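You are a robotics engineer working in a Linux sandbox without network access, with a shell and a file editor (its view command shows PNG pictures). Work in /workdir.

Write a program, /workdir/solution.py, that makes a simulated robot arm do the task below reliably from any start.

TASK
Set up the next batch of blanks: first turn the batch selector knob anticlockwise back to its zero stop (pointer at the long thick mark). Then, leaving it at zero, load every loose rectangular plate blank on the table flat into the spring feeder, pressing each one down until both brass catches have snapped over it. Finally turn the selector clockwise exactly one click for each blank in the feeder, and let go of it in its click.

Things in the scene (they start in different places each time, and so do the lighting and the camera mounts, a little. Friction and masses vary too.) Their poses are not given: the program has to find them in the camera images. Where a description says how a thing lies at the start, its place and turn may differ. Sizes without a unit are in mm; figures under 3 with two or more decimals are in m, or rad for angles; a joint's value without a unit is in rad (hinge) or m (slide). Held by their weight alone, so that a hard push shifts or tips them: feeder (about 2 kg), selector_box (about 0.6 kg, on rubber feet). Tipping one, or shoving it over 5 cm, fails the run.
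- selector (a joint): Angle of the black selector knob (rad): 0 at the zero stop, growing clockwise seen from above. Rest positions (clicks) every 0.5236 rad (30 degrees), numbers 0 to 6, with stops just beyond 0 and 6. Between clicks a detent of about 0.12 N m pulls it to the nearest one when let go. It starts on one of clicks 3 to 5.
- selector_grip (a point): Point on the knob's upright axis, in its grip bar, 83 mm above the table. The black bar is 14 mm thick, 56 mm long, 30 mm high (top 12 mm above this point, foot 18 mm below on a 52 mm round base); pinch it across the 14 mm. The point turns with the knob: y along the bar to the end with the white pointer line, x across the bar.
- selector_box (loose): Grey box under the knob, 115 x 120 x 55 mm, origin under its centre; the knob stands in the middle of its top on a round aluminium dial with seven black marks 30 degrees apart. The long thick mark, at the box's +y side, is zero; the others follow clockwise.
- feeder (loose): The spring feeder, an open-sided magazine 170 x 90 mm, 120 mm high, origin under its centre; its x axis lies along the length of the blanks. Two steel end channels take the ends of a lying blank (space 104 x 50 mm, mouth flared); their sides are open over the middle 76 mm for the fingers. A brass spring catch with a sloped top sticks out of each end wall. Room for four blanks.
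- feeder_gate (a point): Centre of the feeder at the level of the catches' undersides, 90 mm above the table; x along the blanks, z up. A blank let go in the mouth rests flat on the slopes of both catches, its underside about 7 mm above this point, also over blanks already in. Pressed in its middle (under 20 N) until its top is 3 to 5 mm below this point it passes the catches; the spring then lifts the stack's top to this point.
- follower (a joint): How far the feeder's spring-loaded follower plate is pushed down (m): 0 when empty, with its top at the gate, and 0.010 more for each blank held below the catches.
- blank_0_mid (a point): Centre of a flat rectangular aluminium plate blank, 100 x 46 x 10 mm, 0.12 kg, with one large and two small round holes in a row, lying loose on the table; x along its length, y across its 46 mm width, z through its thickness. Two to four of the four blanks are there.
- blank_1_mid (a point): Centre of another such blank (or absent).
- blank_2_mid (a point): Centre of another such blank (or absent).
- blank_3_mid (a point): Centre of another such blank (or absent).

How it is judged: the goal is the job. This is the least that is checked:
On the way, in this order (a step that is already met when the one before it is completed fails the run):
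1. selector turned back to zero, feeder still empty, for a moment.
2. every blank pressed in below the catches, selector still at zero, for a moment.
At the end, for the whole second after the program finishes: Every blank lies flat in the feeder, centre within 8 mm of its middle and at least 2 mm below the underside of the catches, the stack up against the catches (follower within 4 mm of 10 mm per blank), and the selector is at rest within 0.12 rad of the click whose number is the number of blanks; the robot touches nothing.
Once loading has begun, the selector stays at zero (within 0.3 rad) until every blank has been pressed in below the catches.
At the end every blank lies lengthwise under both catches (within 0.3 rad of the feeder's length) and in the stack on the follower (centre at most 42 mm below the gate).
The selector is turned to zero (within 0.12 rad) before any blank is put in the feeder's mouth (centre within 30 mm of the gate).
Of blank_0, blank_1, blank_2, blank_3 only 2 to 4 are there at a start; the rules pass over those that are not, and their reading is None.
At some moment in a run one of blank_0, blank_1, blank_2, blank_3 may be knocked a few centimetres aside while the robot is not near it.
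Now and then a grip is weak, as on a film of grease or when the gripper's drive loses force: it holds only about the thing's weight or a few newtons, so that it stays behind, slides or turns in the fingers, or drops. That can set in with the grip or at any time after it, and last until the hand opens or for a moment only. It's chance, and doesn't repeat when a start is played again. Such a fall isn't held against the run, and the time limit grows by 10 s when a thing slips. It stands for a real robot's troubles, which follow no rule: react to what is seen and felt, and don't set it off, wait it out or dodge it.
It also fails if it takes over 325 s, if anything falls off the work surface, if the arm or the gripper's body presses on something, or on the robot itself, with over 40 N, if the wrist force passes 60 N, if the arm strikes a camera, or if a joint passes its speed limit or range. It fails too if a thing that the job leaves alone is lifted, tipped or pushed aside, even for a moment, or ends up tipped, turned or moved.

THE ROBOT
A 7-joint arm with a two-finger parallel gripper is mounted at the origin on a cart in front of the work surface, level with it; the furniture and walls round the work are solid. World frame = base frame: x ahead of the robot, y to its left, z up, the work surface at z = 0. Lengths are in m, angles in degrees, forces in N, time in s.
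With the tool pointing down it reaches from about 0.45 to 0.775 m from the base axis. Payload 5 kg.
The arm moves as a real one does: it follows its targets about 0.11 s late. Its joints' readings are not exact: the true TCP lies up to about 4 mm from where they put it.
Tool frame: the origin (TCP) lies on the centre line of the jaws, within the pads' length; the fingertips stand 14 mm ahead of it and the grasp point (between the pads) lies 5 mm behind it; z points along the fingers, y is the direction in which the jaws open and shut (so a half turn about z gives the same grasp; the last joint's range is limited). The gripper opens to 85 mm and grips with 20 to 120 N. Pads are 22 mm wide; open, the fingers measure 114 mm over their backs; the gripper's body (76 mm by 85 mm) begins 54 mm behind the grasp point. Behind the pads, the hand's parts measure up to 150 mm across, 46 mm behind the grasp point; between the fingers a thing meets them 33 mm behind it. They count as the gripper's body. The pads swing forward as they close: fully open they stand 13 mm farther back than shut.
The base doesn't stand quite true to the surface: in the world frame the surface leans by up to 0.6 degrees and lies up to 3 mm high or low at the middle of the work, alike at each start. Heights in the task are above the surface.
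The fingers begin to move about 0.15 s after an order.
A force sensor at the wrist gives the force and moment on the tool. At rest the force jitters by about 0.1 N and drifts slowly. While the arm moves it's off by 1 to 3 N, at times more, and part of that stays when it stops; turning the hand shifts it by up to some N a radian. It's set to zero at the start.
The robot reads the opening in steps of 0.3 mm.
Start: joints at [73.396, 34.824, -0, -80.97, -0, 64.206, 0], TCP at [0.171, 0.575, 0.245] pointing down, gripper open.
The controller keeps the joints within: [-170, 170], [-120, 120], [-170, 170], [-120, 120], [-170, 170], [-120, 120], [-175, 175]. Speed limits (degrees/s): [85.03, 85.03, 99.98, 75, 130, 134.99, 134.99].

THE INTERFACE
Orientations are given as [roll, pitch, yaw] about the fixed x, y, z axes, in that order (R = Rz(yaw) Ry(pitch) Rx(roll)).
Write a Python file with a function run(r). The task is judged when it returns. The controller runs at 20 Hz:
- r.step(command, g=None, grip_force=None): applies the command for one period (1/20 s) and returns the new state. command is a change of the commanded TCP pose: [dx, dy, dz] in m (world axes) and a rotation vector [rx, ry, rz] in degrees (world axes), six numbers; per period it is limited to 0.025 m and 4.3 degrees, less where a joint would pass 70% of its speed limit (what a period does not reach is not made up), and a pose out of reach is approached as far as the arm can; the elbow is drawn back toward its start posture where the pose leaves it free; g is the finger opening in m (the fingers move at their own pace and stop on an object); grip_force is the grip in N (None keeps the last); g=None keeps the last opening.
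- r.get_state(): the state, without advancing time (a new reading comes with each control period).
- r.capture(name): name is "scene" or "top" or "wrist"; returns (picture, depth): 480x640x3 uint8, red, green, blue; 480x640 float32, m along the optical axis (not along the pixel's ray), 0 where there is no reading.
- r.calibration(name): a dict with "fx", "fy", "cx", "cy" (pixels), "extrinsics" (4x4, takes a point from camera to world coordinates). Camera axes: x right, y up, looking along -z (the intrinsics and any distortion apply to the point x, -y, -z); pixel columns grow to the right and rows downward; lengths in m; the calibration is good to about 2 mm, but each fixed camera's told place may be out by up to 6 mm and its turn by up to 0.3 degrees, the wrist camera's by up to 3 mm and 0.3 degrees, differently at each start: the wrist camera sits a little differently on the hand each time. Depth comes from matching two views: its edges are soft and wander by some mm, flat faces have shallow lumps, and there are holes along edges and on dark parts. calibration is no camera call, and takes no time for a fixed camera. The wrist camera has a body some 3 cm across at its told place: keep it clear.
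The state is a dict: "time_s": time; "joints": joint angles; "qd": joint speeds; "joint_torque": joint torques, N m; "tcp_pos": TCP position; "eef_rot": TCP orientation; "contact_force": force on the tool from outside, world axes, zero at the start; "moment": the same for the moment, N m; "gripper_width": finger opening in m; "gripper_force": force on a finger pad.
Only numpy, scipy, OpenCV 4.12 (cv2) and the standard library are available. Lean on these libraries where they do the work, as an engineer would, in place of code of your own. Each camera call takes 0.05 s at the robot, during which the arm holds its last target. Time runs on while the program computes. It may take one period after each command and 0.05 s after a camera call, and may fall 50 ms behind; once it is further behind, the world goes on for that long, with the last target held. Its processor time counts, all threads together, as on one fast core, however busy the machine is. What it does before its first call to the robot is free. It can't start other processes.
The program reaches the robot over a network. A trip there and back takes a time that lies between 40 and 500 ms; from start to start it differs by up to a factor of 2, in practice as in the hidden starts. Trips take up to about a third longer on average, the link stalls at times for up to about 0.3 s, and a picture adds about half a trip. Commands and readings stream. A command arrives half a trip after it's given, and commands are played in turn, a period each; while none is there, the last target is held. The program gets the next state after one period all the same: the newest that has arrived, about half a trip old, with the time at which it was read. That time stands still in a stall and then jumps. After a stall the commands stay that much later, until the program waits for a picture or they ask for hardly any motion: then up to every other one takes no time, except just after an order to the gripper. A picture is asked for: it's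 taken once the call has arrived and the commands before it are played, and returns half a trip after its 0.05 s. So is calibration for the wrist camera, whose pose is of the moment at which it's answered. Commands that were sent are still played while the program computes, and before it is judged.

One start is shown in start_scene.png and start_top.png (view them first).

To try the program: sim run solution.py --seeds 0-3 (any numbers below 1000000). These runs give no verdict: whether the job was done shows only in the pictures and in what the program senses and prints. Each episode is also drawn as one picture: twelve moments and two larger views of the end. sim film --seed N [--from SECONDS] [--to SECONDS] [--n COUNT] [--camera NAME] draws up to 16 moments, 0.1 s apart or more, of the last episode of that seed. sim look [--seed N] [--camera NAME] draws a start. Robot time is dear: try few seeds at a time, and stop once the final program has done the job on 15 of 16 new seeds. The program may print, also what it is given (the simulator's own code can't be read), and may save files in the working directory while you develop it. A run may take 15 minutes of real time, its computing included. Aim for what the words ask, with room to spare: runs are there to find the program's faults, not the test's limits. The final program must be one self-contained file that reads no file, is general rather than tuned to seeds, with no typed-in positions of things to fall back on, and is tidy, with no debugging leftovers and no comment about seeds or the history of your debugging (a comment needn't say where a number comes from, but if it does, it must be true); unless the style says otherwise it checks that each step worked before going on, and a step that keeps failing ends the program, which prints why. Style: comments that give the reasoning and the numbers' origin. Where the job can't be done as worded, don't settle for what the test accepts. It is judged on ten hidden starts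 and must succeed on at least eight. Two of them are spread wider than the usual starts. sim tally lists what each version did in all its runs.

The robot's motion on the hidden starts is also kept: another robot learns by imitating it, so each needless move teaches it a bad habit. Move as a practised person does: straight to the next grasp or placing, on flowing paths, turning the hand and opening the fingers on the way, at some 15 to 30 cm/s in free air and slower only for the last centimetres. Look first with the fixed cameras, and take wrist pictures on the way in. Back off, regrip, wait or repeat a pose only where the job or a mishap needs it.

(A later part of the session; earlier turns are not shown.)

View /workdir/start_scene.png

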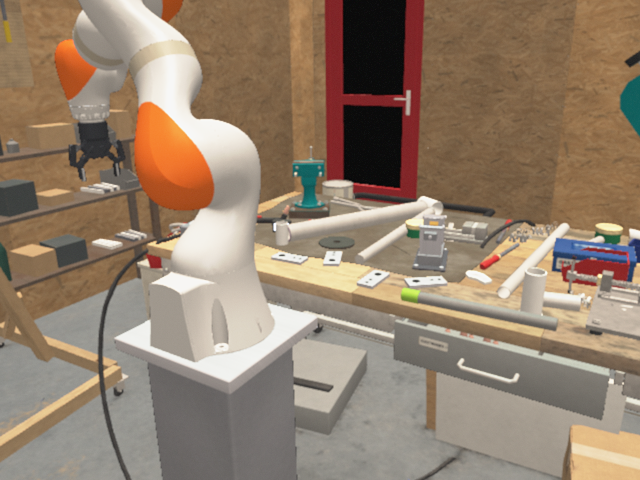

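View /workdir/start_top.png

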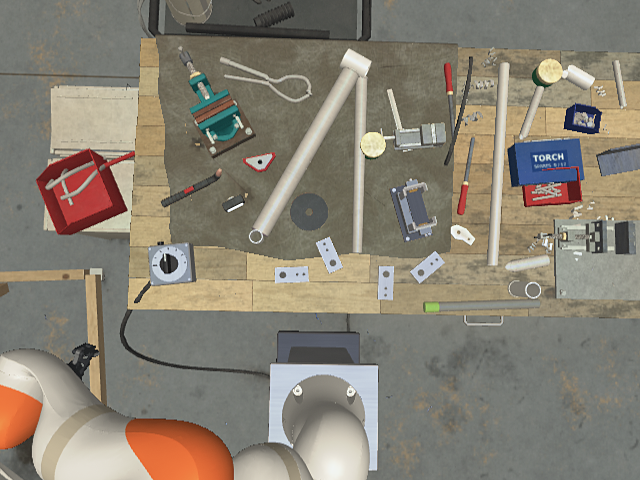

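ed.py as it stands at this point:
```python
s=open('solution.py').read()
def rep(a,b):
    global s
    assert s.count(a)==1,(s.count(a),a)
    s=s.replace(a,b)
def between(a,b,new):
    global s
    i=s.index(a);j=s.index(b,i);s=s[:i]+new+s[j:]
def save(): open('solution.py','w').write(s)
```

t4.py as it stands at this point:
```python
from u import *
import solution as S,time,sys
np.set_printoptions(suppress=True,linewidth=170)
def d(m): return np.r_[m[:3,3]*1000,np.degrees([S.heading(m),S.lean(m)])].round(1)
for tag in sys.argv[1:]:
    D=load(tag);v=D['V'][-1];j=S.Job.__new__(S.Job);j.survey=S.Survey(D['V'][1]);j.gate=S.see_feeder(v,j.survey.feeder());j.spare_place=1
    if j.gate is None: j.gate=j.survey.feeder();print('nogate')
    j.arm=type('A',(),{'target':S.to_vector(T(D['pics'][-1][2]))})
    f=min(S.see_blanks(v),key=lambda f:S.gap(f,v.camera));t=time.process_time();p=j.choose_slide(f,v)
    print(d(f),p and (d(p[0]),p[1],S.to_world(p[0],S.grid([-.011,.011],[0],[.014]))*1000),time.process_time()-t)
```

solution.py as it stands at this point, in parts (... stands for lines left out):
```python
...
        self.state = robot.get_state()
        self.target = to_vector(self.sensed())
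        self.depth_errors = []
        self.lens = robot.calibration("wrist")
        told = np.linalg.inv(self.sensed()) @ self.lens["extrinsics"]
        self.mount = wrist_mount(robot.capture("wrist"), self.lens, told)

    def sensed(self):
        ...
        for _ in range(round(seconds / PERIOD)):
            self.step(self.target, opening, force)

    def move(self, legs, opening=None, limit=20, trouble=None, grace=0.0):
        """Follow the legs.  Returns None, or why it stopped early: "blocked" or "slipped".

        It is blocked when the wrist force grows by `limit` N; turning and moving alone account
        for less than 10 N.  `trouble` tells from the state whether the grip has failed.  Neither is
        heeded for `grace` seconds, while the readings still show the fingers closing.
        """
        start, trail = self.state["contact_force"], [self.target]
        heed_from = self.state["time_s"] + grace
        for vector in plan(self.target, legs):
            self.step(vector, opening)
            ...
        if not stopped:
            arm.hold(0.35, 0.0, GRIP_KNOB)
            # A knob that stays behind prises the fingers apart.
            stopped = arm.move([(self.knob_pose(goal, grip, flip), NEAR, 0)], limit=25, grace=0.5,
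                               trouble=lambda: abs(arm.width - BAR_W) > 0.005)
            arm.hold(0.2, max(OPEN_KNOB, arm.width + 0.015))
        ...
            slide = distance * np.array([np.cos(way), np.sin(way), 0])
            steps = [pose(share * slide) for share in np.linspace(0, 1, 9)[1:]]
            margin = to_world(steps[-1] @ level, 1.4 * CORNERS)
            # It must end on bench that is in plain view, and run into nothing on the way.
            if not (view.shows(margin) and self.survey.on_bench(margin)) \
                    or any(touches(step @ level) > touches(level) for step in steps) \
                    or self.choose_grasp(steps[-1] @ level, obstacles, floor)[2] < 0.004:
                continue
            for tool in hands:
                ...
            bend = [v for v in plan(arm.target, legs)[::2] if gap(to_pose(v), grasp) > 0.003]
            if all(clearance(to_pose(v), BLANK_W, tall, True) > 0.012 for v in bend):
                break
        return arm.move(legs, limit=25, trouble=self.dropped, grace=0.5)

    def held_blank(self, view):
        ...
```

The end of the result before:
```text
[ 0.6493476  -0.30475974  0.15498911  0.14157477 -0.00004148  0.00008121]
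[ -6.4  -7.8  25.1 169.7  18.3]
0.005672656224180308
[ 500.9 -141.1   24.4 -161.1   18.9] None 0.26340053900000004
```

```bash
cd /workdir; cat > t6.py <<'E'
src=open('solution.py').read()
src=src.replace("            # It must end on bench","            print(round(distance,2),round(np.degrees(way)),len(hands),view.shows(margin),self.survey.on_bench(margin),touches(level),max(touches(s@level) for s in steps),round(self.choose_grasp(steps[-1]@level,obstacles,floor)[2]*1000,1)) if abs(wrap(way-np.radians(195)))<.6 else 0\n            # It must end on bench")
import sys,types;S=types.ModuleType('solution');exec(src,S.__dict__);sys.modules['solution']=S
sys.argv=['','710009'];exec(open('t4.py').read())
E
python3 t6.py
```

```text
0.02 167 4 True True 7 7 0.1
0.02 197 4 True True 7 6 -2.1
0.02 227 4 True True 7 14 -7.1
0.02 -161 4 True True 7 6 -2.1
0.04 167 4 True True 7 24 9.7
0.04 197 4 True True 7 6 3.3
0.04 227 4 True True 7 14 1.4
0.04 -161 4 True True 7 6 3.3
0.06 167 4 True True 7 23 7.7
0.06 197 4 True True 7 6 2.8
0.06 227 4 True True 7 13 1.4
0.06 -161 4 True True 7 6 6.4
0.08 167 4 True True 7 24 22.6
0.08 197 4 True True 7 6 8.4
0.08 227 4 True True 7 14 1.4
0.08 -161 4 True True 7 6 6.7
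0.1 167 4 True True 7 23 37.4
0.1 197 4 True True 7 5 13.3
0.1 227 4 True True 7 14 1.6
0.1 -161 4 True True 7 5 12.8
0.12 167 4 True False 7 22 48.3
0.12 197 4 True True 7 5 17.3
0.12 227 4 True True 7 13 6.4
0.12 -161 4 True True 7 5 16.8
0.14 167 4 True False 7 21 54.2
0.14 197 4 True False 7 5 21.9
0.14 227 4 True True 7 14 10.1
0.14 -161 4 True False 7 5 20.2
0.16 167 4 True False 7 24 54.2
0.16 197 4 True False 7 5 30.7
0.16 227 4 True True 7 14 17.3
0.16 -161 4 True False 7 5 29.2
[ 500.9 -141.1   24.4 -161.1   18.9] None 0.49473082999999995
```

```bash
cd /workdir; python3 - <<'E'
from ed import *
rep("obstacles, floor)[2] < 0.004:","obstacles, floor)[2] < 3 * LEAST_ROOM:")
rep("trouble=None, grace=0.0):","trouble=None, closing=False):")
rep("""Neither is
        heeded for `grace` seconds, while the readings still show the fingers closing.""","""If the fingers
        have just been `closing`, neither is heeded until the readings are past that: a trip, and
        0.4 s in case the link stalls.""")
rep("""self.state["time_s"] + grace""","""self.state["time_s"] + (self.trip + 0.4 if closing else 0)""")
rep("limit=25, grace=0.5,","limit=25, closing=True,")
rep("self.dropped, grace=0.5)","self.dropped, closing=True)")
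rep("""        self.lens = robot.calibration("wrist")
""","""        self.lens = robot.calibration("wrist")
        self.trip = robot.get_state()["time_s"] - self.state["time_s"]  # that call takes one
""")
save()
E
python3 t4.py 710009; cat -A solution.py | sed -n 1,5p; cat solution.py | head -640
```

```bash
cd /workdir; sed -n '560,900p' solution.py; awk 'length>115' solution.py
```

```text
[ 500.9 -141.1   24.4 -161.1   18.9] (array([ 525.9, -135.8,   45.9,  -58.3,   28. ]), array([-0.03831381, -0.01149139,  0.        ]), array([[ 524.20895808, -133.11301411,   28.40123185],
       [ 534.41485658, -149.64069751,   38.72960623]])) 0.120882763
"""Zero the batch selector, load the loose blanks into the spring feeder, dial in their number.$
$
The top camera gives rough places once.  Each thing is then measured with the wrist camera on the$
way in, from about 10 cm above it, so the arm's own errors cancel, and each step is checked with a$
picture on the way out.  A blank is pushed past the catches while still in the fingers; one that$
"""Zero the batch selector, load the loose blanks into the spring feeder, dial in their number.

The top camera gives rough places once.  Each thing is then measured with the wrist camera on the
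way in, from about 10 cm above it, so the arm's own errors cancel, and each step is checked with a
picture on the way out.  A blank is pushed past the catches while still in the fingers; one that
stays in the mouth is pressed home with the fingertips, and one that falls is fetched again.

Lengths are in m and angles in rad.  Sizes come from the task's description unless marked
"measured" (taken from wrist pictures).  A pose is a 4x4 matrix.
"""
from itertools import permutations, product

import cv2
import numpy as np
from scipy.ndimage import convolve1d, map_coordinates, maximum_filter
from scipy.spatial.transform import Rotation

cv2.setNumThreads(1)  # processor time counts for all threads together

# ---- Things ----
BLANK_L, BLANK_W, BLANK_T = 0.100, 0.046, 0.010
HOLES = ((-0.026, 0.0095), (0.016, 0.0036), (0.036, 0.0036))  # (x, radius), measured
CORNERS = np.array([[x * BLANK_L / 2, y * BLANK_W / 2, 0] for x in (-1, 1) for y in (-1, 1)])
CLICK = np.pi / 6
DIAL_Z = 0.058          # dial above the table, measured
MARK_RADII = np.array([0.041] + 6 * [0.044])  # centres of the marks, zero first, measured
BAR_W, BAR_TOP = 0.014, 0.095
GATE_Z, RIM = 0.090, 0.030  # gate above the table; the feeder's rim above the gate
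CATCH_X, CATCH_Z = 0.050, 0.006  # middle of a catch's visible brass, from the gate, measured

# ---- Robot ----
PERIOD = 0.05
FREE, NEAR, SLOW = 0.27, 0.10, 0.04  # m/s: free air, last centimetres, pressing
TURN_RATE, TILT_RATE = np.radians(78), np.radians(30)  # a step allows 86 degrees/s
WRIST_RANGE = np.radians(165)  # hand's yaw off the arm's bearing; the last joint ends at 175
WRIST_BACK = 0.286      # wrist behind the TCP, from the start pose
MIN_RADIUS, MAX_RADIUS = 0.414, 0.79  # wrist from the base axis; the elbow's limit is met at 0.41
TRAVEL_Z = 0.155        # TCP height at which the fingertips pass 2 cm over the feeder
OPEN_BLANK, OPEN_KNOB = 0.062, 0.040  # 8 and 13 mm to spare on each side
GRIP_BLANK, GRIP_KNOB = 30, 40  # N: ample for the press (6 N by touch) and the 0.12 N m detent
TIP_GAP = 0.0035        # fingertips over the table at a grip: 1 mm too low would mean about 60 N
PRESS_DEPTH = 0.0035    # within the 3 to 5 mm asked; four blanks bottom out at 5.7 (by touch)
HAND_DEPTH = 0.165      # the fingertips, and most of a blank in them, are nearer the wrist camera
MAX_SHIFT = 0.018       # grip off a blank's middle at which the links still fit the open sides
LEAST_ROOM = 0.001      # between the hand's model, which is taken large, and anything else
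TRIES = 4


class Failure(Exception):
    """A step that keeps failing, or cannot be done safely."""


# ------------------------------------------------------------------ geometry

def wrap(angle, period=2 * np.pi):
    return (angle + period / 2) % period - period / 2


def pose(position, yaw=0.0):
    """A level pose, z up."""
    m = np.eye(4)
    m[:2, :2] = [[np.cos(yaw), -np.sin(yaw)], [np.sin(yaw), np.cos(yaw)]]
    m[:3, 3] = position
    return m


DOWN = np.diag([1.0, -1.0, -1.0, 1.0])  # turns a z-up pose into the tool's, fingers down


def heading(m):
    return np.arctan2(m[1, 0], m[0, 0])


def bearing(position):
    return np.arctan2(position[1], position[0])


def lean(m):
    """Angle between a pose's z axis and the vertical."""
    return np.arccos(min(1.0, abs(m[2, 2])))


def to_world(m, points):
    return np.asarray(points) @ m[:3, :3].T + m[:3, 3]


def to_local(m, points):
    return (np.asarray(points) - m[:3, 3]) @ m[:3, :3]


def tilted(m, rotation_vector):
    """A pose turned about its own origin, on a world axis."""
    m = m.copy()
    m[:3, :3] = Rotation.from_rotvec(rotation_vector).as_matrix() @ m[:3, :3]
    return m


def raised(m, height):
    return pose([0, 0, height]) @ m


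def at_height(m, z):
    return raised(m, z - m[2, 3])


def gap(a, b):
    """Horizontal distance between two poses."""
    return np.linalg.norm(a[:2, 3] - b[:2, 3])


def grid(*axes):
    return np.stack(np.meshgrid(*axes, indexing="ij"), -1).reshape(-1, len(axes))


def fit_plane(points):
    """Centre and upward normal of a plane through the points, with outliers trimmed."""
    for _ in range(3):
        centre = points.mean(0)
        normal = np.linalg.eigh(np.cov(points.T))[1][:, 0]
        off = np.abs((points - centre) @ normal)
        points = points[off <= 3 * np.median(off)]
    return centre, normal * np.sign(normal[2])


def tip_ahead(opening):
    """Fingertips ahead of the TCP.  The pads swing on 57 mm links: 14 mm shut, 1 mm wide open."""
    link, shut = 0.05715, -0.098
    return 0.014 - link * (np.sqrt(1 - shut ** 2) - np.sqrt(1 - (shut + opening / 2 / link) ** 2))


# ------------------------------------------------------------------ pictures

class View:
    """A colour and depth picture, with the camera's pose."""

    def __init__(self, picture, lens, camera):
        self.rgb, self.depth = picture
        self.gray = cv2.cvtColor(self.rgb, cv2.COLOR_RGB2GRAY)
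        self.focal = np.array([lens["fx"], -lens["fy"]])
        self.centre = np.array([lens["cx"], lens["cy"]])
        self.camera = camera

    def rays(self, pixels):
        """World directions through the pixels, one unit long along the optical axis."""
        xy = (np.asarray(pixels) - self.centre) / self.focal
        return np.concatenate([xy, -np.ones_like(xy[..., :1])], -1) @ self.camera[:3, :3].T

    def project(self, points):
        local = to_local(self.camera, points)
        return self.centre + self.focal * local[..., :2] / -local[..., 2:]

    def on_plane(self, pixels, point, normal=(0, 0, 1)):
        rays, eye = self.rays(pixels), self.camera[:3, 3]
        return eye + rays * (np.dot(point - eye, normal) / (rays @ normal))[..., None]

    def faces(self, point, normal):
        """Whether a plane is turned to the camera.  Depth smeared over an edge fakes edge-on ones."""
        sight = self.camera[:3, 3] - point
        return sight @ normal > 0.35 * np.linalg.norm(sight)

    def shows(self, points):
        """Whether all the points are in a wrist picture, and not behind the fingers."""
        pixels = self.project(points)
        return ((pixels > 0) & (pixels < [639, 479])).all() and (self.sample(self.nearest(), points) > HAND_DEPTH).all()

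    def points(self, pixels):
        """World points of those whole pixels (column, row) that have a depth reading."""
        depth = self.depth[pixels[:, 1], pixels[:, 0]]
        return self.camera[:3, 3] + self.rays(pixels[depth > 0]) * depth[depth > 0, None]

    def cloud(self, stride):
        return self.points(grid(np.arange(0, 640, stride), np.arange(0, 480, stride)))

    def nearest(self):
        """The least depth within 8 pixels, which is as far as an edge smears."""
        return cv2.erode(np.where(self.depth > 0, self.depth, np.float32(9)), np.ones((17, 17)))

    def solid_cloud(self, stride):
        """The cloud without the false points that trail behind the edges of near things."""
        rows, columns = np.nonzero((self.depth < self.nearest() + 0.015)[::stride, ::stride])
        return self.points(stride * np.c_[columns, rows])

    def sample(self, image, points):
        pixels = self.project(points)
        return map_coordinates(image, [pixels[..., 1], pixels[..., 0]], output=np.float32,
                               order=1, mode="nearest")


def wrist_mount(picture, lens, told):
    """The wrist camera's pose on the hand, corrected by the wide open pads in its picture.

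    The told place may be 3 mm out, more than a blank's play in the feeder.  The camera is shifted,
    and rolled about its axis, until the pads' modelled outline sits on their black faces.
    """
    # A pad's black part, measured; its end is placed so that heights agree with touching the table.
    half, inner, strip, tip = 0.0099, 0.0423, 0.00255, -0.0017
    edges = [((half, inner, tip), (-half, inner, tip), (0, -1, 0)),  # from, to, outward
             ((-half, inner, tip), (-half, inner, tip - 0.02), (0, -1, 0)),
             ((half, inner + strip, tip), (half, inner + strip, tip - 0.036), (0, 1, 0)),
             ((half, inner, tip), (half, inner + strip, tip), (0, 0, 1))]
    # Points 0.3 mm inside and outside each edge, for both fingers.
    outline = np.array([[(np.linspace(a, b, 10)[1:-1] + side * 0.0003 * np.array(out)) * [1, finger, 1]
                         for a, b, out in edges for finger in (-1, 1)]
                        for side in (-1, 1)]).reshape(2, -1, 3)
    view = View(picture, lens, told)
    # Clipped, so that any background lighter than the pads counts the same.
    image = cv2.GaussianBlur(np.minimum(view.gray, 70).astype(np.float32), (0, 0), 0.8)
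    for step, count, rolls in ((0.0007, 8, [0]), (0.0003, 3, np.linspace(-0.9, 0.9, 7)),
                               (0.0001, 3, np.linspace(-0.2, 0.2, 5))):
        shifts = grid(*3 * [step * np.arange(-count, count + 1)])
        start, trials = view.camera, []
        for roll in np.radians(rolls):
            view.camera = start @ pose([0, 0, 0], roll)
            shade = view.sample(image, outline - shifts[:, None, None])
            contrast = (shade[:, 1] - shade[:, 0]).mean(1)
            trials.append((contrast.max(), pose(shifts[contrast.argmax()]) @ view.camera))
        contrast, view.camera = max(trials, key=lambda trial: trial[0])
    if contrast < 6:  # grey levels; a good fit gives two to four times that
        raise Failure("the wrist camera does not show the fingers")
    return view.camera


# ---- Top camera: rough places ----

CELL = 0.003  # about one top-camera pixel on the table
MAP_X, MAP_Y = np.arange(0.2, 0.85, CELL), np.arange(-0.8, 0.8, CELL)  # what the arm can reach
MAP = grid(MAP_X, MAP_Y).reshape(len(MAP_X), len(MAP_Y), 2)


class Survey:
    """Plan views of the bench, made from a top picture."""

    def __init__(self, view):
        self.view = view
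        # The depth's scale is out by up to 1 %, which is more than the table is off z = 0.
        cloud, eye = view.cloud(1), view.camera[:3, 3]
        table = np.median(cloud[np.abs(cloud[:, 2]) < 0.035, 2])
        self.scale = eye[2] / (eye[2] - table)
        cloud = eye + (cloud - eye) * self.scale
        cells = np.round((cloud[:, :2] - MAP[0, 0]) / CELL).astype(int)
        inside = ((cells >= 0) & (cells < MAP.shape[:2])).all(1)
        heights = np.full(MAP.shape[:2], -1, np.float32)
        np.maximum.at(heights, tuple(cells[inside].T), cloud[inside, 2])
        self.heights = cv2.medianBlur(cv2.morphologyEx(heights, cv2.MORPH_CLOSE, np.ones((3, 3))), 3)
        self.reachable = np.linalg.norm(MAP, axis=2) < MAX_RADIUS + 0.03

    def shade(self, xy, height):
        """Blue level (high on aluminium, low on wood) at places on a level plane."""
        z = np.full(xy.shape[:-1] + (1,), height)
        return self.view.sample(self.view.rgb[..., 2], np.concatenate([xy, z], -1))

    def on_bench(self, points):
        cells = np.round((points[:, :2] - MAP[0, 0]) / CELL)
        return (map_coordinates(self.heights, cells.T, order=0, cval=-1) > -0.05).all()

    def selector(self):
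        """The dial's centre, heading along the pointer: a light ring round a dark knob, box high."""
        radius = np.linalg.norm(CELL * grid(*2 * [np.arange(-16, 17)]), axis=1).reshape(33, 33)
        ring, knob = (radius > 0.030) & (radius < 0.047), radius < 0.025
        kernel = (ring / ring.sum() - knob / knob.sum()).astype(np.float32)
        contrast = cv2.filter2D(self.shade(MAP, DIAL_Z + 0.004), -1, kernel)
        box_high = (np.abs(self.heights - DIAL_Z) < 0.02).astype(np.float32)
        contrast *= (cv2.filter2D(box_high, -1, ring / ring.sum()) > 0.6) & self.reachable
        if contrast.max() < 30:
            raise Failure("the selector is not in the top picture")
        centre = MAP.reshape(-1, 2)[contrast.argmax()]
        # The pointer is a light line between dark flanks on the bar's top.
        angles = np.radians(np.arange(0, 360, 5))
        line = grid([-0.005, 0, 0.005], np.linspace(0.006, 0.018, 5))[:, ::-1]
        places = np.array([centre + line @ pose([0, 0, 0], a)[:2, :2].T for a in angles])
        left, middle, right = self.shade(places, BAR_TOP).reshape(-1, 3, 5).mean(2).T
        return pose([*centre, DIAL_Z], angles[np.argmax(middle - (left + right) / 2)])

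    def feeder(self):
        """The gate's pose: where the feeder's H-shaped top stands free of other tall things."""
        tall = ((self.heights > 0.07) & (self.heights < 0.14)).astype(np.float32)
        offsets = CELL * grid(*2 * [np.arange(-36, 37)])
        best = (0, None)
        for yaw in np.radians(np.arange(-90, 90, 6)):
            x, y = np.abs(offsets @ pose([0, 0, 0], yaw)[:2, :2]).T
            top = ((x < 0.076) & (y < 0.021)) | ((x > 0.038) & (x < 0.060) & (y < 0.032))  # measured
            around = (x < 0.095) & (y < 0.050) & ~top
            kernel = (top / top.sum() - around / around.sum()).reshape(73, 73).astype(np.float32)
            match = cv2.filter2D(tall, -1, kernel) * self.reachable
            if match.max() > best[0]:
                best = (match.max(), pose([*MAP.reshape(-1, 2)[match.argmax()], GATE_Z], yaw))
        if best[0] < 0.55:
            raise Failure("the feeder is not in the top picture")
        return best[1]

    def blanks(self):
        """Top faces of the loose blanks: round each dark spot, try the three holes at every turn."""
        plan = self.shade(MAP, BLANK_T)
        spots = cv2.GaussianBlur(plan, (0, 0), 4) - cv2.GaussianBlur(plan, (0, 0), 1.5)
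        peaks = (spots == maximum_filter(spots, 7)) & (spots > 15) & self.reachable
        # Only spots that the depth puts near the table: that leaves out the blanks in the feeder.
        places = np.c_[MAP[peaks], np.full(peaks.sum(), BLANK_T)]
        depth = self.view.sample(cv2.medianBlur(self.view.depth, 5), places)
        places = places[np.abs(self.scale * depth + to_local(self.view.camera, places)[:, 2]) < 0.035]
        face = grid(np.arange(-0.044, 0.045, 0.004), np.arange(-0.016, 0.017, 0.004))
        # A hole's edge is blurred over about 4 mm in this picture.
        pattern = np.min([np.clip(0.5 + (np.hypot(face[:, 0] - x, face[:, 1]) - radius) / 0.004, 0, 1)
< truncated lines 310-358 >
...und[off < 1.6 * np.median(off)]
            point, normal = fit_plane(around)
            if not view.faces(point, normal):
                continue
            corner, right, below = view.on_plane(middle + [[0, 0], [1, 0], [0, 1]], point, normal)
            area = len(pixels) * np.linalg.norm(np.cross(right - corner, below - corner))
            spots.append((corner, area, normal, middle))
    return spots


FACE = grid(np.linspace(-0.046, 0.046, 32), np.linspace(-0.019, 0.019, 12), [0.0])
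FACE_OFF_HOLE = np.min([np.hypot(FACE[:, 0] - x, FACE[:, 1]) - radius for x, radius in HOLES], 0)
METAL = FACE[FACE_OFF_HOLE > 0.002]


def see_blanks(view, depth_errors=None):
    """Poses of the top faces of the blanks in a wrist picture, however they lie.

    Any two holes of the right sizes and spacing propose a pose, so a partly hidden blank is still
    found.  The pose is kept if the rest of the face is there: flat and evenly light.  The outer
    holes also serve as a ruler: how much too long the depth reads is added to `depth_errors`.
    """
    def face_pose(a, b, x_a, x_b, normal):
        along = (b - a) * np.sign(x_b - x_a)
        along -= normal * (along @ normal)
        along /= np.linalg.norm(along)
        m = pose((a + b) / 2 - along * (x_a + x_b) / 2)
        m[:3, :3] = np.c_[along, np.cross(normal, along), normal]
        return m

    found = []
    pairs = ((HOLES[0], HOLES[2]), (HOLES[0], HOLES[1]), (HOLES[1], HOLES[2]))  # widest first
    spots = dark_spots(view)
    for ((x_a, r_a), (x_b, r_b)), (a, b) in product(pairs, permutations(spots, 2)):
        sizes = np.sqrt(np.array([a[1], b[1]]) / np.pi) / [r_a, r_b]
        if np.abs(sizes - 1).max() > 0.3 or abs(np.linalg.norm(a[0] - b[0]) - (x_b - x_a)) > 0.002:
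            continue
        face = face_pose(a[0], b[0], x_a, x_b, a[2])
        if any(np.linalg.norm(to_local(other, a[0]) / [0.05, 0.02, 0.005], np.inf) < 1 for other in found):
            continue
        for tolerance in (0.006, 0.002):
            pixels = np.round(view.project(to_world(face, METAL))).astype(int)
            pixels = pixels[((pixels >= 0) & (pixels < [640, 480])).all(1)]
            pixels = pixels[view.depth[pixels[:, 1], pixels[:, 0]] > 0]
            points = view.points(pixels)
            height = to_local(face, points)[:, 2]
            flat = np.abs(height) < tolerance
            if flat.sum() < 0.3 * len(METAL) or not view.faces(face[:3, 3], face[:3, 2]):
                break
            centre, normal = fit_plane(points[flat])
            holes = view.on_plane([a[3], b[3]], centre, normal)
            face = face_pose(*holes, x_a, x_b, normal)
        else:
            shade = view.gray[pixels[flat, 1], pixels[flat, 0]]
            if np.mean(height < -0.003) < 0.08 and np.mean(shade < 0.5 * np.median(shade)) < 0.05:
                found.append(face)
                if depth_errors is not None and x_b - x_a > 0.06 and lean(face) < 0.1:
                    stretch = np.linalg.norm(holes[1] - holes[0]) / (x_b - x_a)
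                    if abs(stretch - 1) < 0.012:  # more means that a hole is partly hidden
                        depth_errors.append(-to_local(view.camera, centre)[2] * (1 - 1 / stretch))
    return found


def see_selector(view, rough):
    """(pose of the dial's centre, heading toward zero; the click the knob is in), or None."""
    marks = [(centre, area, pixel) for centre, area, _, pixel in dark_spots(view)
             if np.linalg.norm(to_local(rough, centre) / [0.08, 0.08, 0.015], np.inf) < 1 and area < 8e-5]
    # The zero mark covers 46 mm2 and the others 11 (measured).
    if len(marks) < 4 or max(mark[1] for mark in marks) < 2.5e-5:
        return None
    level = np.median([mark[0] for mark in marks], 0)
    # In complex numbers, a turn and shift of the dial's pattern is a straight-line fit.
    seen = view.on_plane([mark[2] for mark in marks], level)[:, :2] @ [1, 1j]
    model = MARK_RADII * np.exp(-1j * CLICK * np.arange(7))
    zero = int(np.argmax([mark[1] for mark in marks]))
    best = (0, None, None)
    for other, k in product(range(len(seen)), range(1, 7)):
        turn = (seen[other] - seen[zero]) / (model[k] - model[0])
        if abs(abs(turn) - 1) < 0.04:
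            miss = np.abs(seen[:, None] - (seen[zero] + turn * (model - model[0])))
            which, numbers = np.nonzero(miss < 0.0015)
            if len(which) > best[0]:
                best = (len(which), which, numbers)
    if best[0] < 4:
        return None
    turn, centre = np.polyfit(model[best[2]], seen[best[1]], 1)
    # The pattern's known size gives its distance better than the depth does.
    eye = view.camera[:3, 3]
    dial = pose(eye + ([centre.real, centre.imag, level[2]] - eye) / abs(turn), np.angle(turn))
    # The pointer: the direction in which the bar's top is lightest.
    angles = np.radians(np.arange(-30, 330, 2))
    along = np.exp(-1j * angles)[:, None] * np.linspace(0.008, 0.018, 6)
    line = np.stack([along.real, along.imag, np.full(along.shape, BAR_TOP - DIAL_Z)], -1)
    pixels = view.project(to_world(dial, line))
    shade = map_coordinates(view.gray, [pixels[..., 1], pixels[..., 0]], order=1).astype(float)
    # The dial shows beside the bar too, but never with black on both sides.
    aside = 1j * np.exp(-1j * angles)[:, None] * 0.0045
    flanks = [view.sample(view.gray, to_world(dial, line + side * np.stack(
        [aside.real, aside.imag, 0 * aside.real], -1))) for side in (-1, 1)]
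    contrast = (shade - np.maximum(*flanks)).mean(1)
    if contrast.max() < 25:
        return None
    clicks = np.mean(angles[contrast > 0.7 * contrast.max()]) / CLICK
    return (dial, int(round(clicks))) if abs(clicks - round(clicks)) < 0.35 else None


def see_catches(view, gate):
    """World places of the brass catches that are in full view, by end (+1 or -1) of the feeder."""
    hue, saturation, value = cv2.split(cv2.cvtColor(view.rgb, cv2.COLOR_RGB2HSV))
    catches = {}
    # Brass measures hue 21 and saturation 180; the steel round it is nearly grey.
    for pixels in blobs((hue > 10) & (hue < 36) & (saturation > 105) & (value > 45), 120, 4000):
        points = view.points(pixels)
        if len(points) < 30 or abs(np.median(points[:, 2]) - gate[2, 3] - CATCH_Z) > 0.015:
            continue
        outline = view.on_plane(pixels, gate[:3, 3] + [0, 0, CATCH_Z])
        x, y, _ = to_local(gate, outline).T
        # A catch is 24 mm wide (measured); less means that something hides a part.
        if abs(abs(x.mean()) - CATCH_X) < 0.03 and abs(y.mean()) < 0.035 and 0.021 < np.ptp(y) < 0.032:
            catches[int(np.sign(x.mean()))] = outline.mean(0)
    return catches


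def feeder_heading(view, gate):
    """The feeder's heading from its straight edges, which nearly all run along or across it."""
    lines = cv2.createLineSegmentDetector().detect(view.gray)[0].reshape(-1, 2, 2)
    # Cast onto a level plane, a level edge keeps its direction whatever its height.
    ends = to_local(gate, view.on_plane(lines, gate[:3, 3]))
    along = ends[:, 1] - ends[:, 0]
    length = np.linalg.norm(along, axis=1)
    skew = wrap(np.arctan2(along[:, 1], along[:, 0]), np.pi / 2)
    # Edges of the hand and of the blank in it have something close to the camera beside them.
    nearest = view.sample(view.nearest(), view.on_plane(lines.mean(1), gate[:3, 3]))
    keep = ((np.abs(ends[..., :2]) < [0.09, 0.045]).all((1, 2)) & (length > 0.012)
            & (np.abs(skew) < np.radians(12)) & (nearest > HAND_DEPTH))
    skew, weight = skew[keep], length[keep] ** 2
    if not len(skew):
        return None
    alike = np.abs(skew[:, None] - skew) < np.radians(1)
    best = alike[np.argmax(alike @ weight)]
    return heading(gate) + np.average(skew[best], weights=weight[best]) if best.sum() >= 3 else None


def see_feeder(view, gate):
    """The gate's pose corrected by a wrist picture, or None.

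    The top of the follower or stack gives the height, the edges give the heading, and the catches
    give the place.  The far one, which alone shows past a blank in the hand, is enough.
    """
    cloud = view.cloud(3)
    x, y, z = to_local(gate, cloud).T
    top = cloud[(np.abs(x) < 0.035) & (np.abs(y) < 0.015) & (np.abs(z) < 0.014), 2]
    if len(top) < 50:
        return None
    gate = at_height(gate, np.median(top))
    catches, yaw = see_catches(view, gate), feeder_heading(view, gate)
    if not catches or yaw is None:
        return None
    axis = pose([0, 0, 0], yaw)[:3, 0]
    middle = np.mean([place - end * CATCH_X * axis for end, place in catches.items()], 0)
    return pose([*middle[:2], gate[2, 3]], yaw)


# ------------------------------------------------------------------ clearance

def feeder_points(gate):
    """Points on the feeder's top and base plate, also for where no wrist picture reaches."""
    boxes = [(0.038, 0.061, 0.033, RIM), (0.061, 0.085, 0.020, 0.016),  # x from, to, half width, top
             (0.0, 0.060, 0.033, -0.060), (0.0, 0.085, 0.045, -0.083)]  # measured
    half = np.vstack([grid(np.linspace(a, b, 8), np.linspace(-w, w, 9), [top]) for a, b, w, top in boxes])
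    return to_world(gate, np.vstack([half, half * [-1, 1, 1]]))


def clearance(tool, opening, points, carrying=False):
    """Least distance from the points to the hand, or to the space it came down through."""
    if not len(points):
        return np.inf
    x, y, z = to_local(tool, points).T
    jaw, tip, shut = opening / 2, tip_ahead(opening), min(opening, BLANK_W)
    parts = [  # x middle, x half, y from, y to, front face
        (0, 0.011, shut / 2, jaw + 0.008, tip_ahead(shut)),        # pads, over their closing stroke
        (0, 0.014, jaw, jaw + 0.015, tip - 0.008),                 # fingers
        (0, 0.020, -1, jaw + 0.026, tip - 0.034),                  # links
        (0, 0.020, -1, 0.075, -0.046),                             # knuckles
        (0, 0.045, -1, 0.045, -0.059),                             # body
        (0.085, 0.022, -1, 0.022, -0.107)]                         # camera, taken large
    if carrying:
        parts.append((0, BLANK_L / 2, -1, BLANK_W / 2, tip + TIP_GAP))
    return min(np.max([np.abs(x - middle) - half, inner - np.abs(y), np.abs(y) - outer, z - front], 0).min()
               for middle, half, inner, outer, front in parts)


def above_floor(tool, opening, floor):
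    """The tool pose, raised if a corner of a tilted fingertip, open or gripping, is near the table."""
    corners = np.vstack([grid([-0.011, 0.011], [-w / 2 - 0.008, w / 2 + 0.008], [tip_ahead(w)])
                         for w in (opening, min(opening, BLANK_W))])
    return raised(tool, max(0, floor + TIP_GAP - 0.001 - to_world(tool, corners)[:, 2].min()))


# ------------------------------------------------------------------ motion

def to_vector(tool):
    """Tool pose as (x, y, z, yaw, tilt x, tilt y), the yaw unwound as the wrist can reach it."""
    axis = np.cross([0, 0, -1], tool[:3, 2])
    tilt = axis / max(np.linalg.norm(axis), 1e-9) * lean(tool)
    out = bearing(tool[:3, 3])
    return np.r_[tool[:3, 3], out + wrap(heading(tilted(tool, -tilt)) - out), tilt[:2]]


def to_pose(vector):
    return tilted(pose(vector[:3], vector[3]) @ DOWN, [*vector[4:], 0])


def wrist_radius(tool):
    return np.hypot(*to_world(tool, [0, 0, -WRIST_BACK])[:2])


def reachable(tool):
    return (MIN_RADIUS < wrist_radius(tool) < MAX_RADIUS
            and abs(to_vector(tool)[3] - bearing(tool[:3, 3])) < WRIST_RANGE)


def wrist_path(path):
    """Where the wrist is along a path of pose vectors."""
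    return path[:, :3] + Rotation.from_rotvec(np.c_[path[:, 4:], np.zeros(len(path))]).apply([0, 0, WRIST_BACK])


def joint_angles(path):
    """Base, shoulder, elbow and last joint along a path, with the elbow straight up.

    A shoulder 0.36 high, an upper arm of 0.42 and a forearm of 0.40 match the start pose.
    """
    wrist = wrist_path(path)
    radius, rise = np.hypot(wrist[:, 0], wrist[:, 1]), wrist[:, 2] - 0.36
    reach = np.hypot(radius, rise)
    elbow = np.arccos(np.clip((reach ** 2 - 0.42 ** 2 - 0.40 ** 2) / (2 * 0.42 * 0.40), -1, 1))
    shoulder = np.arctan2(rise, radius) + np.arctan2(0.40 * np.sin(elbow), 0.42 + 0.40 * np.cos(elbow))
    base = np.arctan2(wrist[:, 1], wrist[:, 0])
    return np.c_[base, shoulder, elbow, path[:, 3] - base]


JOINT_RATES = 0.62 * np.radians([85, 85, 75, 135])  # the controller cuts steps short at 70 %
SMOOTHING = np.hanning(11)[1:-1] / np.hanning(11).sum()  # eases speed changes over 0.45 s


def plan(start, legs):
    """One pose vector per period along legs of (tool pose, speed, radius of the bend at its end)."""
    corners = [start] + [to_vector(leg[0]) for leg in legs]
    share = np.linspace(0, 1, 13)[1:, None]
    path, speeds = [start[None]], []
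    for i, (_, speed, radius) in enumerate(legs, 1):
        here, corner, after = path[-1][-1], corners[i], corners[min(i + 1, len(legs))]
        before_bend, after_bend = (
            corner + (end - corner) * min(most, radius / max(np.linalg.norm((end - corner)[:3]), 1e-6))
            for end, most in ((here, 1.0), (after, 0.7)))
        path.append(here + share * (before_bend - here))
        path.append((1 - share) ** 2 * before_bend + 2 * share * (1 - share) * corner + share ** 2 * after_bend)
        speeds += 2 * len(share) * [speed]
    path = np.vstack(path)
    # A straight line may cut through the ring that the wrist cannot enter: go round it.
    wrist = wrist_path(path)[:, :2]
    radius = np.linalg.norm(wrist, axis=1, keepdims=True)
    path[:, :2] += wrist * (radius.clip(MIN_RADIUS, MAX_RADIUS) / radius - 1)
    steps = np.abs(np.diff(path, axis=0))
    durations = np.c_[np.linalg.norm(steps[:, :3], axis=1) / speeds, steps[:, 3] / TURN_RATE,
                      steps[:, 4:] / TILT_RATE,
                      np.abs(np.diff(joint_angles(path), axis=0)) / JOINT_RATES].max(1)
    times = np.r_[0, np.cumsum(durations + 1e-9)]
    ease = len(SMOOTHING) // 2
    ticks = PERIOD * np.arange(1 - ease, np.ceil(times[-1] / PERIOD) + ease + 1)
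    timed = np.array([np.interp(ticks, times, column) for column in path.T]).T
    return convolve1d(timed, SMOOTHING, axis=0, mode="nearest")


class Arm:
    """Streams planned paths to the robot and takes its pictures."""

    def __init__(self, robot):
        self.robot = robot
        self.state = robot.get_state()
        self.target = to_vector(self.sensed())
        self.depth_errors = []
        self.lens = robot.calibration("wrist")
        self.trip = robot.get_state()["time_s"] - self.state["time_s"]  # that call takes one
        told = np.linalg.inv(self.sensed()) @ self.lens["extrinsics"]
        self.mount = wrist_mount(robot.capture("wrist"), self.lens, told)

    def sensed(self):
        tool = pose(self.state["tcp_pos"])
        tool[:3, :3] = Rotation.from_euler("xyz", self.state["eef_rot"], degrees=True).as_matrix()
```

```text
def to_pose(vector):
    return tilted(pose(vector[:3], vector[3]) @ DOWN, [*vector[4:], 0])


def wrist_radius(tool):
    return np.hypot(*to_world(tool, [0, 0, -WRIST_BACK])[:2])


def reachable(tool):
    return (MIN_RADIUS < wrist_radius(tool) < MAX_RADIUS
            and abs(to_vector(tool)[3] - bearing(tool[:3, 3])) < WRIST_RANGE)


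def wrist_path(path):
    """Where the wrist is along a path of pose vectors."""
    return path[:, :3] + Rotation.from_rotvec(np.c_[path[:, 4:], np.zeros(len(path))]).apply([0, 0, WRIST_BACK])


def joint_angles(path):
    """Base, shoulder, elbow and last joint along a path, with the elbow straight up.

    A shoulder 0.36 high, an upper arm of 0.42 and a forearm of 0.40 match the start pose.
    """
    wrist = wrist_path(path)
    radius, rise = np.hypot(wrist[:, 0], wrist[:, 1]), wrist[:, 2] - 0.36
    reach = np.hypot(radius, rise)
    elbow = np.arccos(np.clip((reach ** 2 - 0.42 ** 2 - 0.40 ** 2) / (2 * 0.42 * 0.40), -1, 1))
    shoulder = np.arctan2(rise, radius) + np.arctan2(0.40 * np.sin(elbow), 0.42 + 0.40 * np.cos(elbow))
    base = np.arctan2(wrist[:, 1], wrist[:, 0])
    return np.c_[base, shoulder, elbow, path[:, 3] - base]


JOINT_RATES = 0.62 * np.radians([85, 85, 75, 135])  # the controller cuts steps short at 70 %
SMOOTHING = np.hanning(11)[1:-1] / np.hanning(11).sum()  # eases speed changes over 0.45 s


def plan(start, legs):
    """One pose vector per period along legs of (tool pose, speed, radius of the bend at its end)."""
    corners = [start] + [to_vector(leg[0]) for leg in legs]
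    share = np.linspace(0, 1, 13)[1:, None]
    path, speeds = [start[None]], []
    for i, (_, speed, radius) in enumerate(legs, 1):
        here, corner, after = path[-1][-1], corners[i], corners[min(i + 1, len(legs))]
        before_bend, after_bend = (
            corner + (end - corner) * min(most, radius / max(np.linalg.norm((end - corner)[:3]), 1e-6))
            for end, most in ((here, 1.0), (after, 0.7)))
        path.append(here + share * (before_bend - here))
        path.append((1 - share) ** 2 * before_bend + 2 * share * (1 - share) * corner + share ** 2 * after_bend)
        speeds += 2 * len(share) * [speed]
    path = np.vstack(path)
    # A straight line may cut through the ring that the wrist cannot enter: go round it.
    wrist = wrist_path(path)[:, :2]
    radius = np.linalg.norm(wrist, axis=1, keepdims=True)
    path[:, :2] += wrist * (radius.clip(MIN_RADIUS, MAX_RADIUS) / radius - 1)
    steps = np.abs(np.diff(path, axis=0))
    durations = np.c_[np.linalg.norm(steps[:, :3], axis=1) / speeds, steps[:, 3] / TURN_RATE,
                      steps[:, 4:] / TILT_RATE,
                      np.abs(np.diff(joint_angles(path), axis=0)) / JOINT_RATES].max(1)
    times = np.r_[0, np.cumsum(durations + 1e-9)]
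    ease = len(SMOOTHING) // 2
    ticks = PERIOD * np.arange(1 - ease, np.ceil(times[-1] / PERIOD) + ease + 1)
    timed = np.array([np.interp(ticks, times, column) for column in path.T]).T
    return convolve1d(timed, SMOOTHING, axis=0, mode="nearest")


class Arm:
    """Streams planned paths to the robot and takes its pictures."""

    def __init__(self, robot):
        self.robot = robot
        self.state = robot.get_state()
        self.target = to_vector(self.sensed())
        self.depth_errors = []
        self.lens = robot.calibration("wrist")
        self.trip = robot.get_state()["time_s"] - self.state["time_s"]  # that call takes one
        told = np.linalg.inv(self.sensed()) @ self.lens["extrinsics"]
        self.mount = wrist_mount(robot.capture("wrist"), self.lens, told)

    def sensed(self):
        tool = pose(self.state["tcp_pos"])
        tool[:3, :3] = Rotation.from_euler("xyz", self.state["eef_rot"], degrees=True).as_matrix()
        return tool

    @property
    def tool(self):
        return to_pose(self.target)

    @property
    def width(self):
        return self.state["gripper_width"]

    def step(self, vector, opening=None, force=None):
        turn = Rotation.from_matrix(to_pose(vector)[:3, :3] @ self.tool[:3, :3].T).as_rotvec(degrees=True)
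        self.state = self.robot.step([*(vector - self.target)[:3], *turn], opening, force)
        self.target = vector

    def hold(self, seconds, opening=None, force=None):
        for _ in range(round(seconds / PERIOD)):
            self.step(self.target, opening, force)

    def move(self, legs, opening=None, limit=20, trouble=None, closing=False):
        """Follow the legs.  Returns None, or why it stopped early: "blocked" or "slipped".

        It is blocked when the wrist force grows by `limit` N; turning and moving alone account
        for less than 10 N.  `trouble` tells from the state whether the grip has failed.  If the fingers
        have just been `closing`, neither is heeded until the readings are past that: a trip, and
        0.4 s in case the link stalls.
        """
        start, trail = self.state["contact_force"], [self.target]
        heed_from = self.state["time_s"] + (self.trip + 0.4 if closing else 0)
        for vector in plan(self.target, legs):
            self.step(vector, opening)
            trail.append(vector)
            if self.state["time_s"] < heed_from:
                continue
            force = self.state["contact_force"]
            if np.linalg.norm(force - start) > limit and np.linalg.norm(force) > np.linalg.norm(start):
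                # The targets run ahead of the arm: go back to where it felt the contact, and a little more.
                behind = np.linalg.norm(np.array(trail)[:, :3] - self.state["tcp_pos"], axis=1)
                for back in trail[max(behind.argmin() - 2, 0):-1][::-1]:
                    self.step(back)
                return "blocked"
            if trouble and trouble():
                pace = trail[-1] - trail[-2]
                for share in (0.75, 0.5, 0.25):
                    self.step(self.target + share * pace)
                return "slipped"
        return None

    def travel(self, legs, opening=None):
        """A move through space that should be free."""
        if self.move(legs, opening, limit=25):
            raise Failure("the hand met something in its way near %s" % self.state["tcp_pos"].round(2))

    def drag(self, slide):
        """Feel down onto what lies just under the fingertips, and draw it along under 8 N.

        Such contact is stiff (60 N/mm, by touch) and the readings are late, so the tips land at
        1 mm/s, and take a second to correct an error in the force.
        """
        self.hold(0.3)
        rest, lowest = self.state["contact_force"], self.target[2] - 0.005
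        goal, landed, read_at = self.target[:2] + slide[:2], False, None
        while self.target[2] > lowest and np.linalg.norm(goal - self.target[:2]) > 1e-4:
            force, change = self.state["contact_force"] - rest, np.zeros(6)
            if np.linalg.norm(force) > 35:
                break
            if self.state["time_s"] != read_at:  # no moving blind while the link stalls
                landed, read_at = landed or force[2] > 2, self.state["time_s"]
                change[2] = PERIOD * ((force[2] - 8) / 60e3 if landed else -0.001)
                if landed:
                    left = goal - self.target[:2]
                    change[:2] = left * min(1, PERIOD * 0.02 / np.linalg.norm(left))
            self.step(self.target + change)

    def look(self):
        """A wrist picture, once the arm has caught up with its target (0.11 s)."""
        self.hold(0.1)
        rgb, depth = self.robot.capture("wrist")
        self.state = self.robot.get_state()
        # Steps cut short by the controller are not made up, so take over the real pose if it differs.
        off = np.abs(to_vector(self.sensed()) - self.target)
        if np.abs(self.state["qd"]).max() < 0.5 and (off[:3].max() > 0.0005 or off[3:].max() > 0.005):
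            self.target = to_vector(self.sensed())
        # The depth reads up to 2 mm long or short; every blank seen so far tells by how much.
        view = View((rgb, depth), self.lens, self.sensed() @ self.mount)
        see_blanks(view, self.depth_errors)
        if self.depth_errors:
            view.depth = np.where(depth > 0, depth - np.float32(np.median(self.depth_errors)), depth)
        return view

    def survey(self):
        lens = self.robot.calibration("top")
        return Survey(View(self.robot.capture("top"), lens, lens["extrinsics"]))


# ------------------------------------------------------------------ the job

class Job:
    def __init__(self, robot):
        self.arm = Arm(robot)
        survey = self.survey = self.arm.survey()
        self.dial = survey.selector()   # heads along the pointer until the wrist camera has seen it
        self.click = 0
        gate = survey.feeder()
        # Of the feeder's two ends, head for the outer one: the wrist is then mid-range.
        out = bearing(gate[:3, 3])
        self.gate = pose(gate[:3, 3], out + wrap(heading(gate) - out, np.pi))
        self.loose = survey.blanks()
        self.loaded = 0
        self.spare_place = None
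        if not self.loose:
            raise Failure("no blanks in the top picture")

    def report(self, text):
        print("%5.1f s  %s" % (self.arm.state["time_s"], text))

    def run(self):
        self.approach_selector(-4)  # the zero mark is not yet known; the knob starts near click 4
        self.set_selector(0)
        while self.loose:
            while self.loose:
                self.load_next()
            self.approach_selector(self.loaded)
            # From here the arm hides little of the bench: make sure that nothing was left on it.
            self.loose = self.arm.survey().blanks()
        self.set_selector(self.loaded)
        self.report("done: %d blanks loaded, selector at click %d" % (self.loaded, self.click))

    # ---- Selector ----

    def knob_pose(self, click, height, flip):
        return raised(self.dial, height) @ pose([0, 0, 0], flip - click * CLICK) @ DOWN

    def knob_flip(self, goal):
        """0 or a half turn: the grip that can turn the knob to the goal and is quickest to reach."""
        out = bearing(self.dial[:3, 3])

        def cost(flip):
            first = wrap(heading(self.dial) - self.click * CLICK + flip - out)
            last = first + (self.click - goal) * CLICK
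            return abs(out + first - self.arm.target[3]) + 100 * max(0, abs(first) - WRIST_RANGE, abs(last) - WRIST_RANGE)
        return min((0, np.pi), key=cost)

    def over_knob(self, flip):
        """From 13 cm over the dial, and a little back, the fingers hide none of its marks."""
        return self.knob_pose(self.click, 0.13, flip) @ pose([-0.008, 0, 0])

    def read_selector(self):
        for _ in range(TRIES):
            reading = see_selector(self.arm.look(), self.dial)
            if reading:
                self.dial, self.click = reading
                return
            self.arm.travel([(self.arm.tool @ pose([-0.012, 0, -0.015]), FREE, 0)])
        raise Failure("cannot read the selector")

    def approach_selector(self, goal):
        self.arm.travel([(self.over_knob(self.knob_flip(goal)), FREE, 0)], OPEN_KNOB)
        self.read_selector()

    def set_selector(self, goal):
        for _ in range(TRIES):
            self.turn_knob(goal)
            self.read_selector()
            if self.click == goal:
                self.report("selector at click %d" % goal)
                return
        raise Failure("the selector stays at click %d instead of %d" % (self.click, goal))

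    def turn_knob(self, goal):
        arm, flip = self.arm, self.knob_flip(goal)
        grip = 0.028  # TCP over the dial: the pads cover the bar, their tips 7 mm over its foot
        start = self.knob_pose(self.click, grip, flip)
        stopped = arm.move([(raised(start, 0.055), FREE, 0.015), (raised(start, 0.015), 0.15, 0),
                            (start, NEAR, 0)], OPEN_KNOB)
        if not stopped:
            arm.hold(0.35, 0.0, GRIP_KNOB)
            # A knob that stays behind prises the fingers apart.
            stopped = arm.move([(self.knob_pose(goal, grip, flip), NEAR, 0)], limit=25, closing=True,
                               trouble=lambda: abs(arm.width - BAR_W) > 0.005)
            arm.hold(0.2, max(OPEN_KNOB, arm.width + 0.015))
        if stopped:
            self.report("turning the knob: " + stopped)
        arm.travel([(at_height(arm.tool, self.dial[2, 3] + 0.07), FREE, 0.01),
                    (at_height(arm.tool, self.dial[2, 3] + 0.13) @ pose([-0.008, 0, 0]), FREE, 0)])

    # ---- Blanks ----

    def choose_grasp(self, face, obstacles, floor):
        """(tool pose, opening, clearance) of the best grip across a blank's width.

        Best is in the middle, with the least turning of the hand, and 6 mm or more of room.
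        """
        if lean(face) < np.radians(3):
            face = pose(face[:3, 3], heading(face))
        obstacles = obstacles[np.linalg.norm(obstacles[:, :2] - face[:2, 3], axis=1) < 0.18]
        options = []
        # A blank gripped near an end has to be laid down again, and that needs a place for it.
        shifts = (0, 0.007, -0.007, 0.014, -0.014) + (() if self.spare_place is None else (0.025, -0.025, 0.035, -0.035))
        # On a blank with one end raised, the hand may stay more upright than square to it.
        pitch = np.arcsin(face[2, 0])
        for flip, shift, upright in product((0, np.pi), shifts, {0, pitch / 2, pitch}):
            tool = face @ pose([shift, 0, tip_ahead(BLANK_W) + TIP_GAP - BLANK_T], flip) @ DOWN
            tool = tilted(tool, upright * face[:3, 1])
            # Close to the base the hand must lean outward.  Across the blank, 4 degrees of that
            # leave the higher pad half of its hold.
            out = bearing(tool[:3, 3])
            outward = max(0, MIN_RADIUS + 0.002 - wrist_radius(tool)) / WRIST_BACK
            tool = tilted(tool, outward * np.array([-np.sin(out), np.cos(out), 0]))
            if not reachable(tool) or abs(tool[:3, 1] @ face[:3, 2]) > np.radians(4) or outward > np.radians(12):
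                continue
            yaw = to_vector(tool)[3]
            # Costs are in radians of turning.
            cost = (abs(yaw - self.arm.target[3]) + abs(yaw - heading(self.gate))
                    + 150 * abs(shift) + 10 * (outward + abs(upright)))
            options += [(cost + extra, above_floor(tool, opening, floor), opening)
                        for opening, extra in ((OPEN_BLANK, 0), (0.054, 0.4))]
        best = (np.inf, (pose(face[:3, 3], bearing(face[:3, 3])) @ DOWN, OPEN_BLANK, -1.0))
        for cost, tool, opening in sorted(options, key=lambda option: option[0]):
            if cost >= best[0]:
                break
            room = clearance(tool, opening, obstacles)
            cost += 1000 * max(0, 0.006 - room) + 100 * (room < LEAST_ROOM)
            if cost < best[0]:
                best = (cost, (tool, opening, room))
        return best[1]

    def choose_slide(self, face, view):
        """The shortest slide, under the shut fingertips, that takes a blank to where it can be gripped.

        Returns (tool pose with the tips on the blank, the slide as a vector), or None.
        """
        obstacles, floor = self.surroundings(view, face)
        level = pose([*face[:2, 3], floor + BLANK_T], heading(face))
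        low = obstacles[obstacles[:, 2] < floor + 0.04]

        def touches(place):
            return (np.abs(to_local(place, low)[:, :2]) < CORNERS[-1, :2] - 0.003).all(1).sum()

        # The hand may turn its narrow side to a tall neighbour, and lean away from it.
        hands = []
        for along, slant, turn in product((0, 0.025, -0.025), np.radians([0, 15, -15, 28, -28]),
                                          np.radians([0, 45, -45, 90, -90, 135, -135, 180])):
            tool = pose(to_world(face, [along, 0, 0]), heading(self.gate) + turn) @ DOWN
            tool = tilted(tool, slant * tool[:3, 1]) @ pose([0.011 * np.sign(slant), 0, -tip_ahead(0)])
            if reachable(tool) and clearance(tool, 0, obstacles) > 0.002:
                hands.append(tool)
        ways = np.r_[heading(self.gate) + np.radians(np.arange(0, 360, 30)), heading(face), heading(face) + np.pi]
        for distance, way in product(np.arange(0.02, 0.17, 0.02), ways):
            slide = distance * np.array([np.cos(way), np.sin(way), 0])
            steps = [pose(share * slide) for share in np.linspace(0, 1, 9)[1:]]
            margin = to_world(steps[-1] @ level, 1.4 * CORNERS)
            # It must end on bench that is in plain view, and run into nothing on the way.
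            if not (view.shows(margin) and self.survey.on_bench(margin)) \
                    or any(touches(step @ level) > touches(level) for step in steps) \
                    or self.choose_grasp(steps[-1] @ level, obstacles, floor)[2] < 3 * LEAST_ROOM:
                continue
            for tool in hands:
                if all(reachable(step @ tool) and clearance(step @ tool, 0, obstacles) > 0.002 for step in steps):
                    return tool, slide
        return ((pixels > 0) & (pixels < [639, 479])).all() and (self.sample(self.nearest(), points) > HAND_DEPTH).all()
            return abs(out + first - self.arm.target[3]) + 100 * max(0, abs(first) - WRIST_RANGE, abs(last) - WRIST_RANGE)
        shifts = (0, 0.007, -0.007, 0.014, -0.014) + (() if self.spare_place is None else (0.025, -0.025, 0.035, -0.035))
        via = at_height(grasp @ pose([0, 0, -0.05]), max(min(arm.target[2], TRAVEL_Z) - 0.01 if far else 0.09, grasp[2, 3] + 0.05))
                if self.spare_place is None or (room > 0.006 and gap(grasp, face) < 0.01 and face[2, 3] < floor + 0.015):
```

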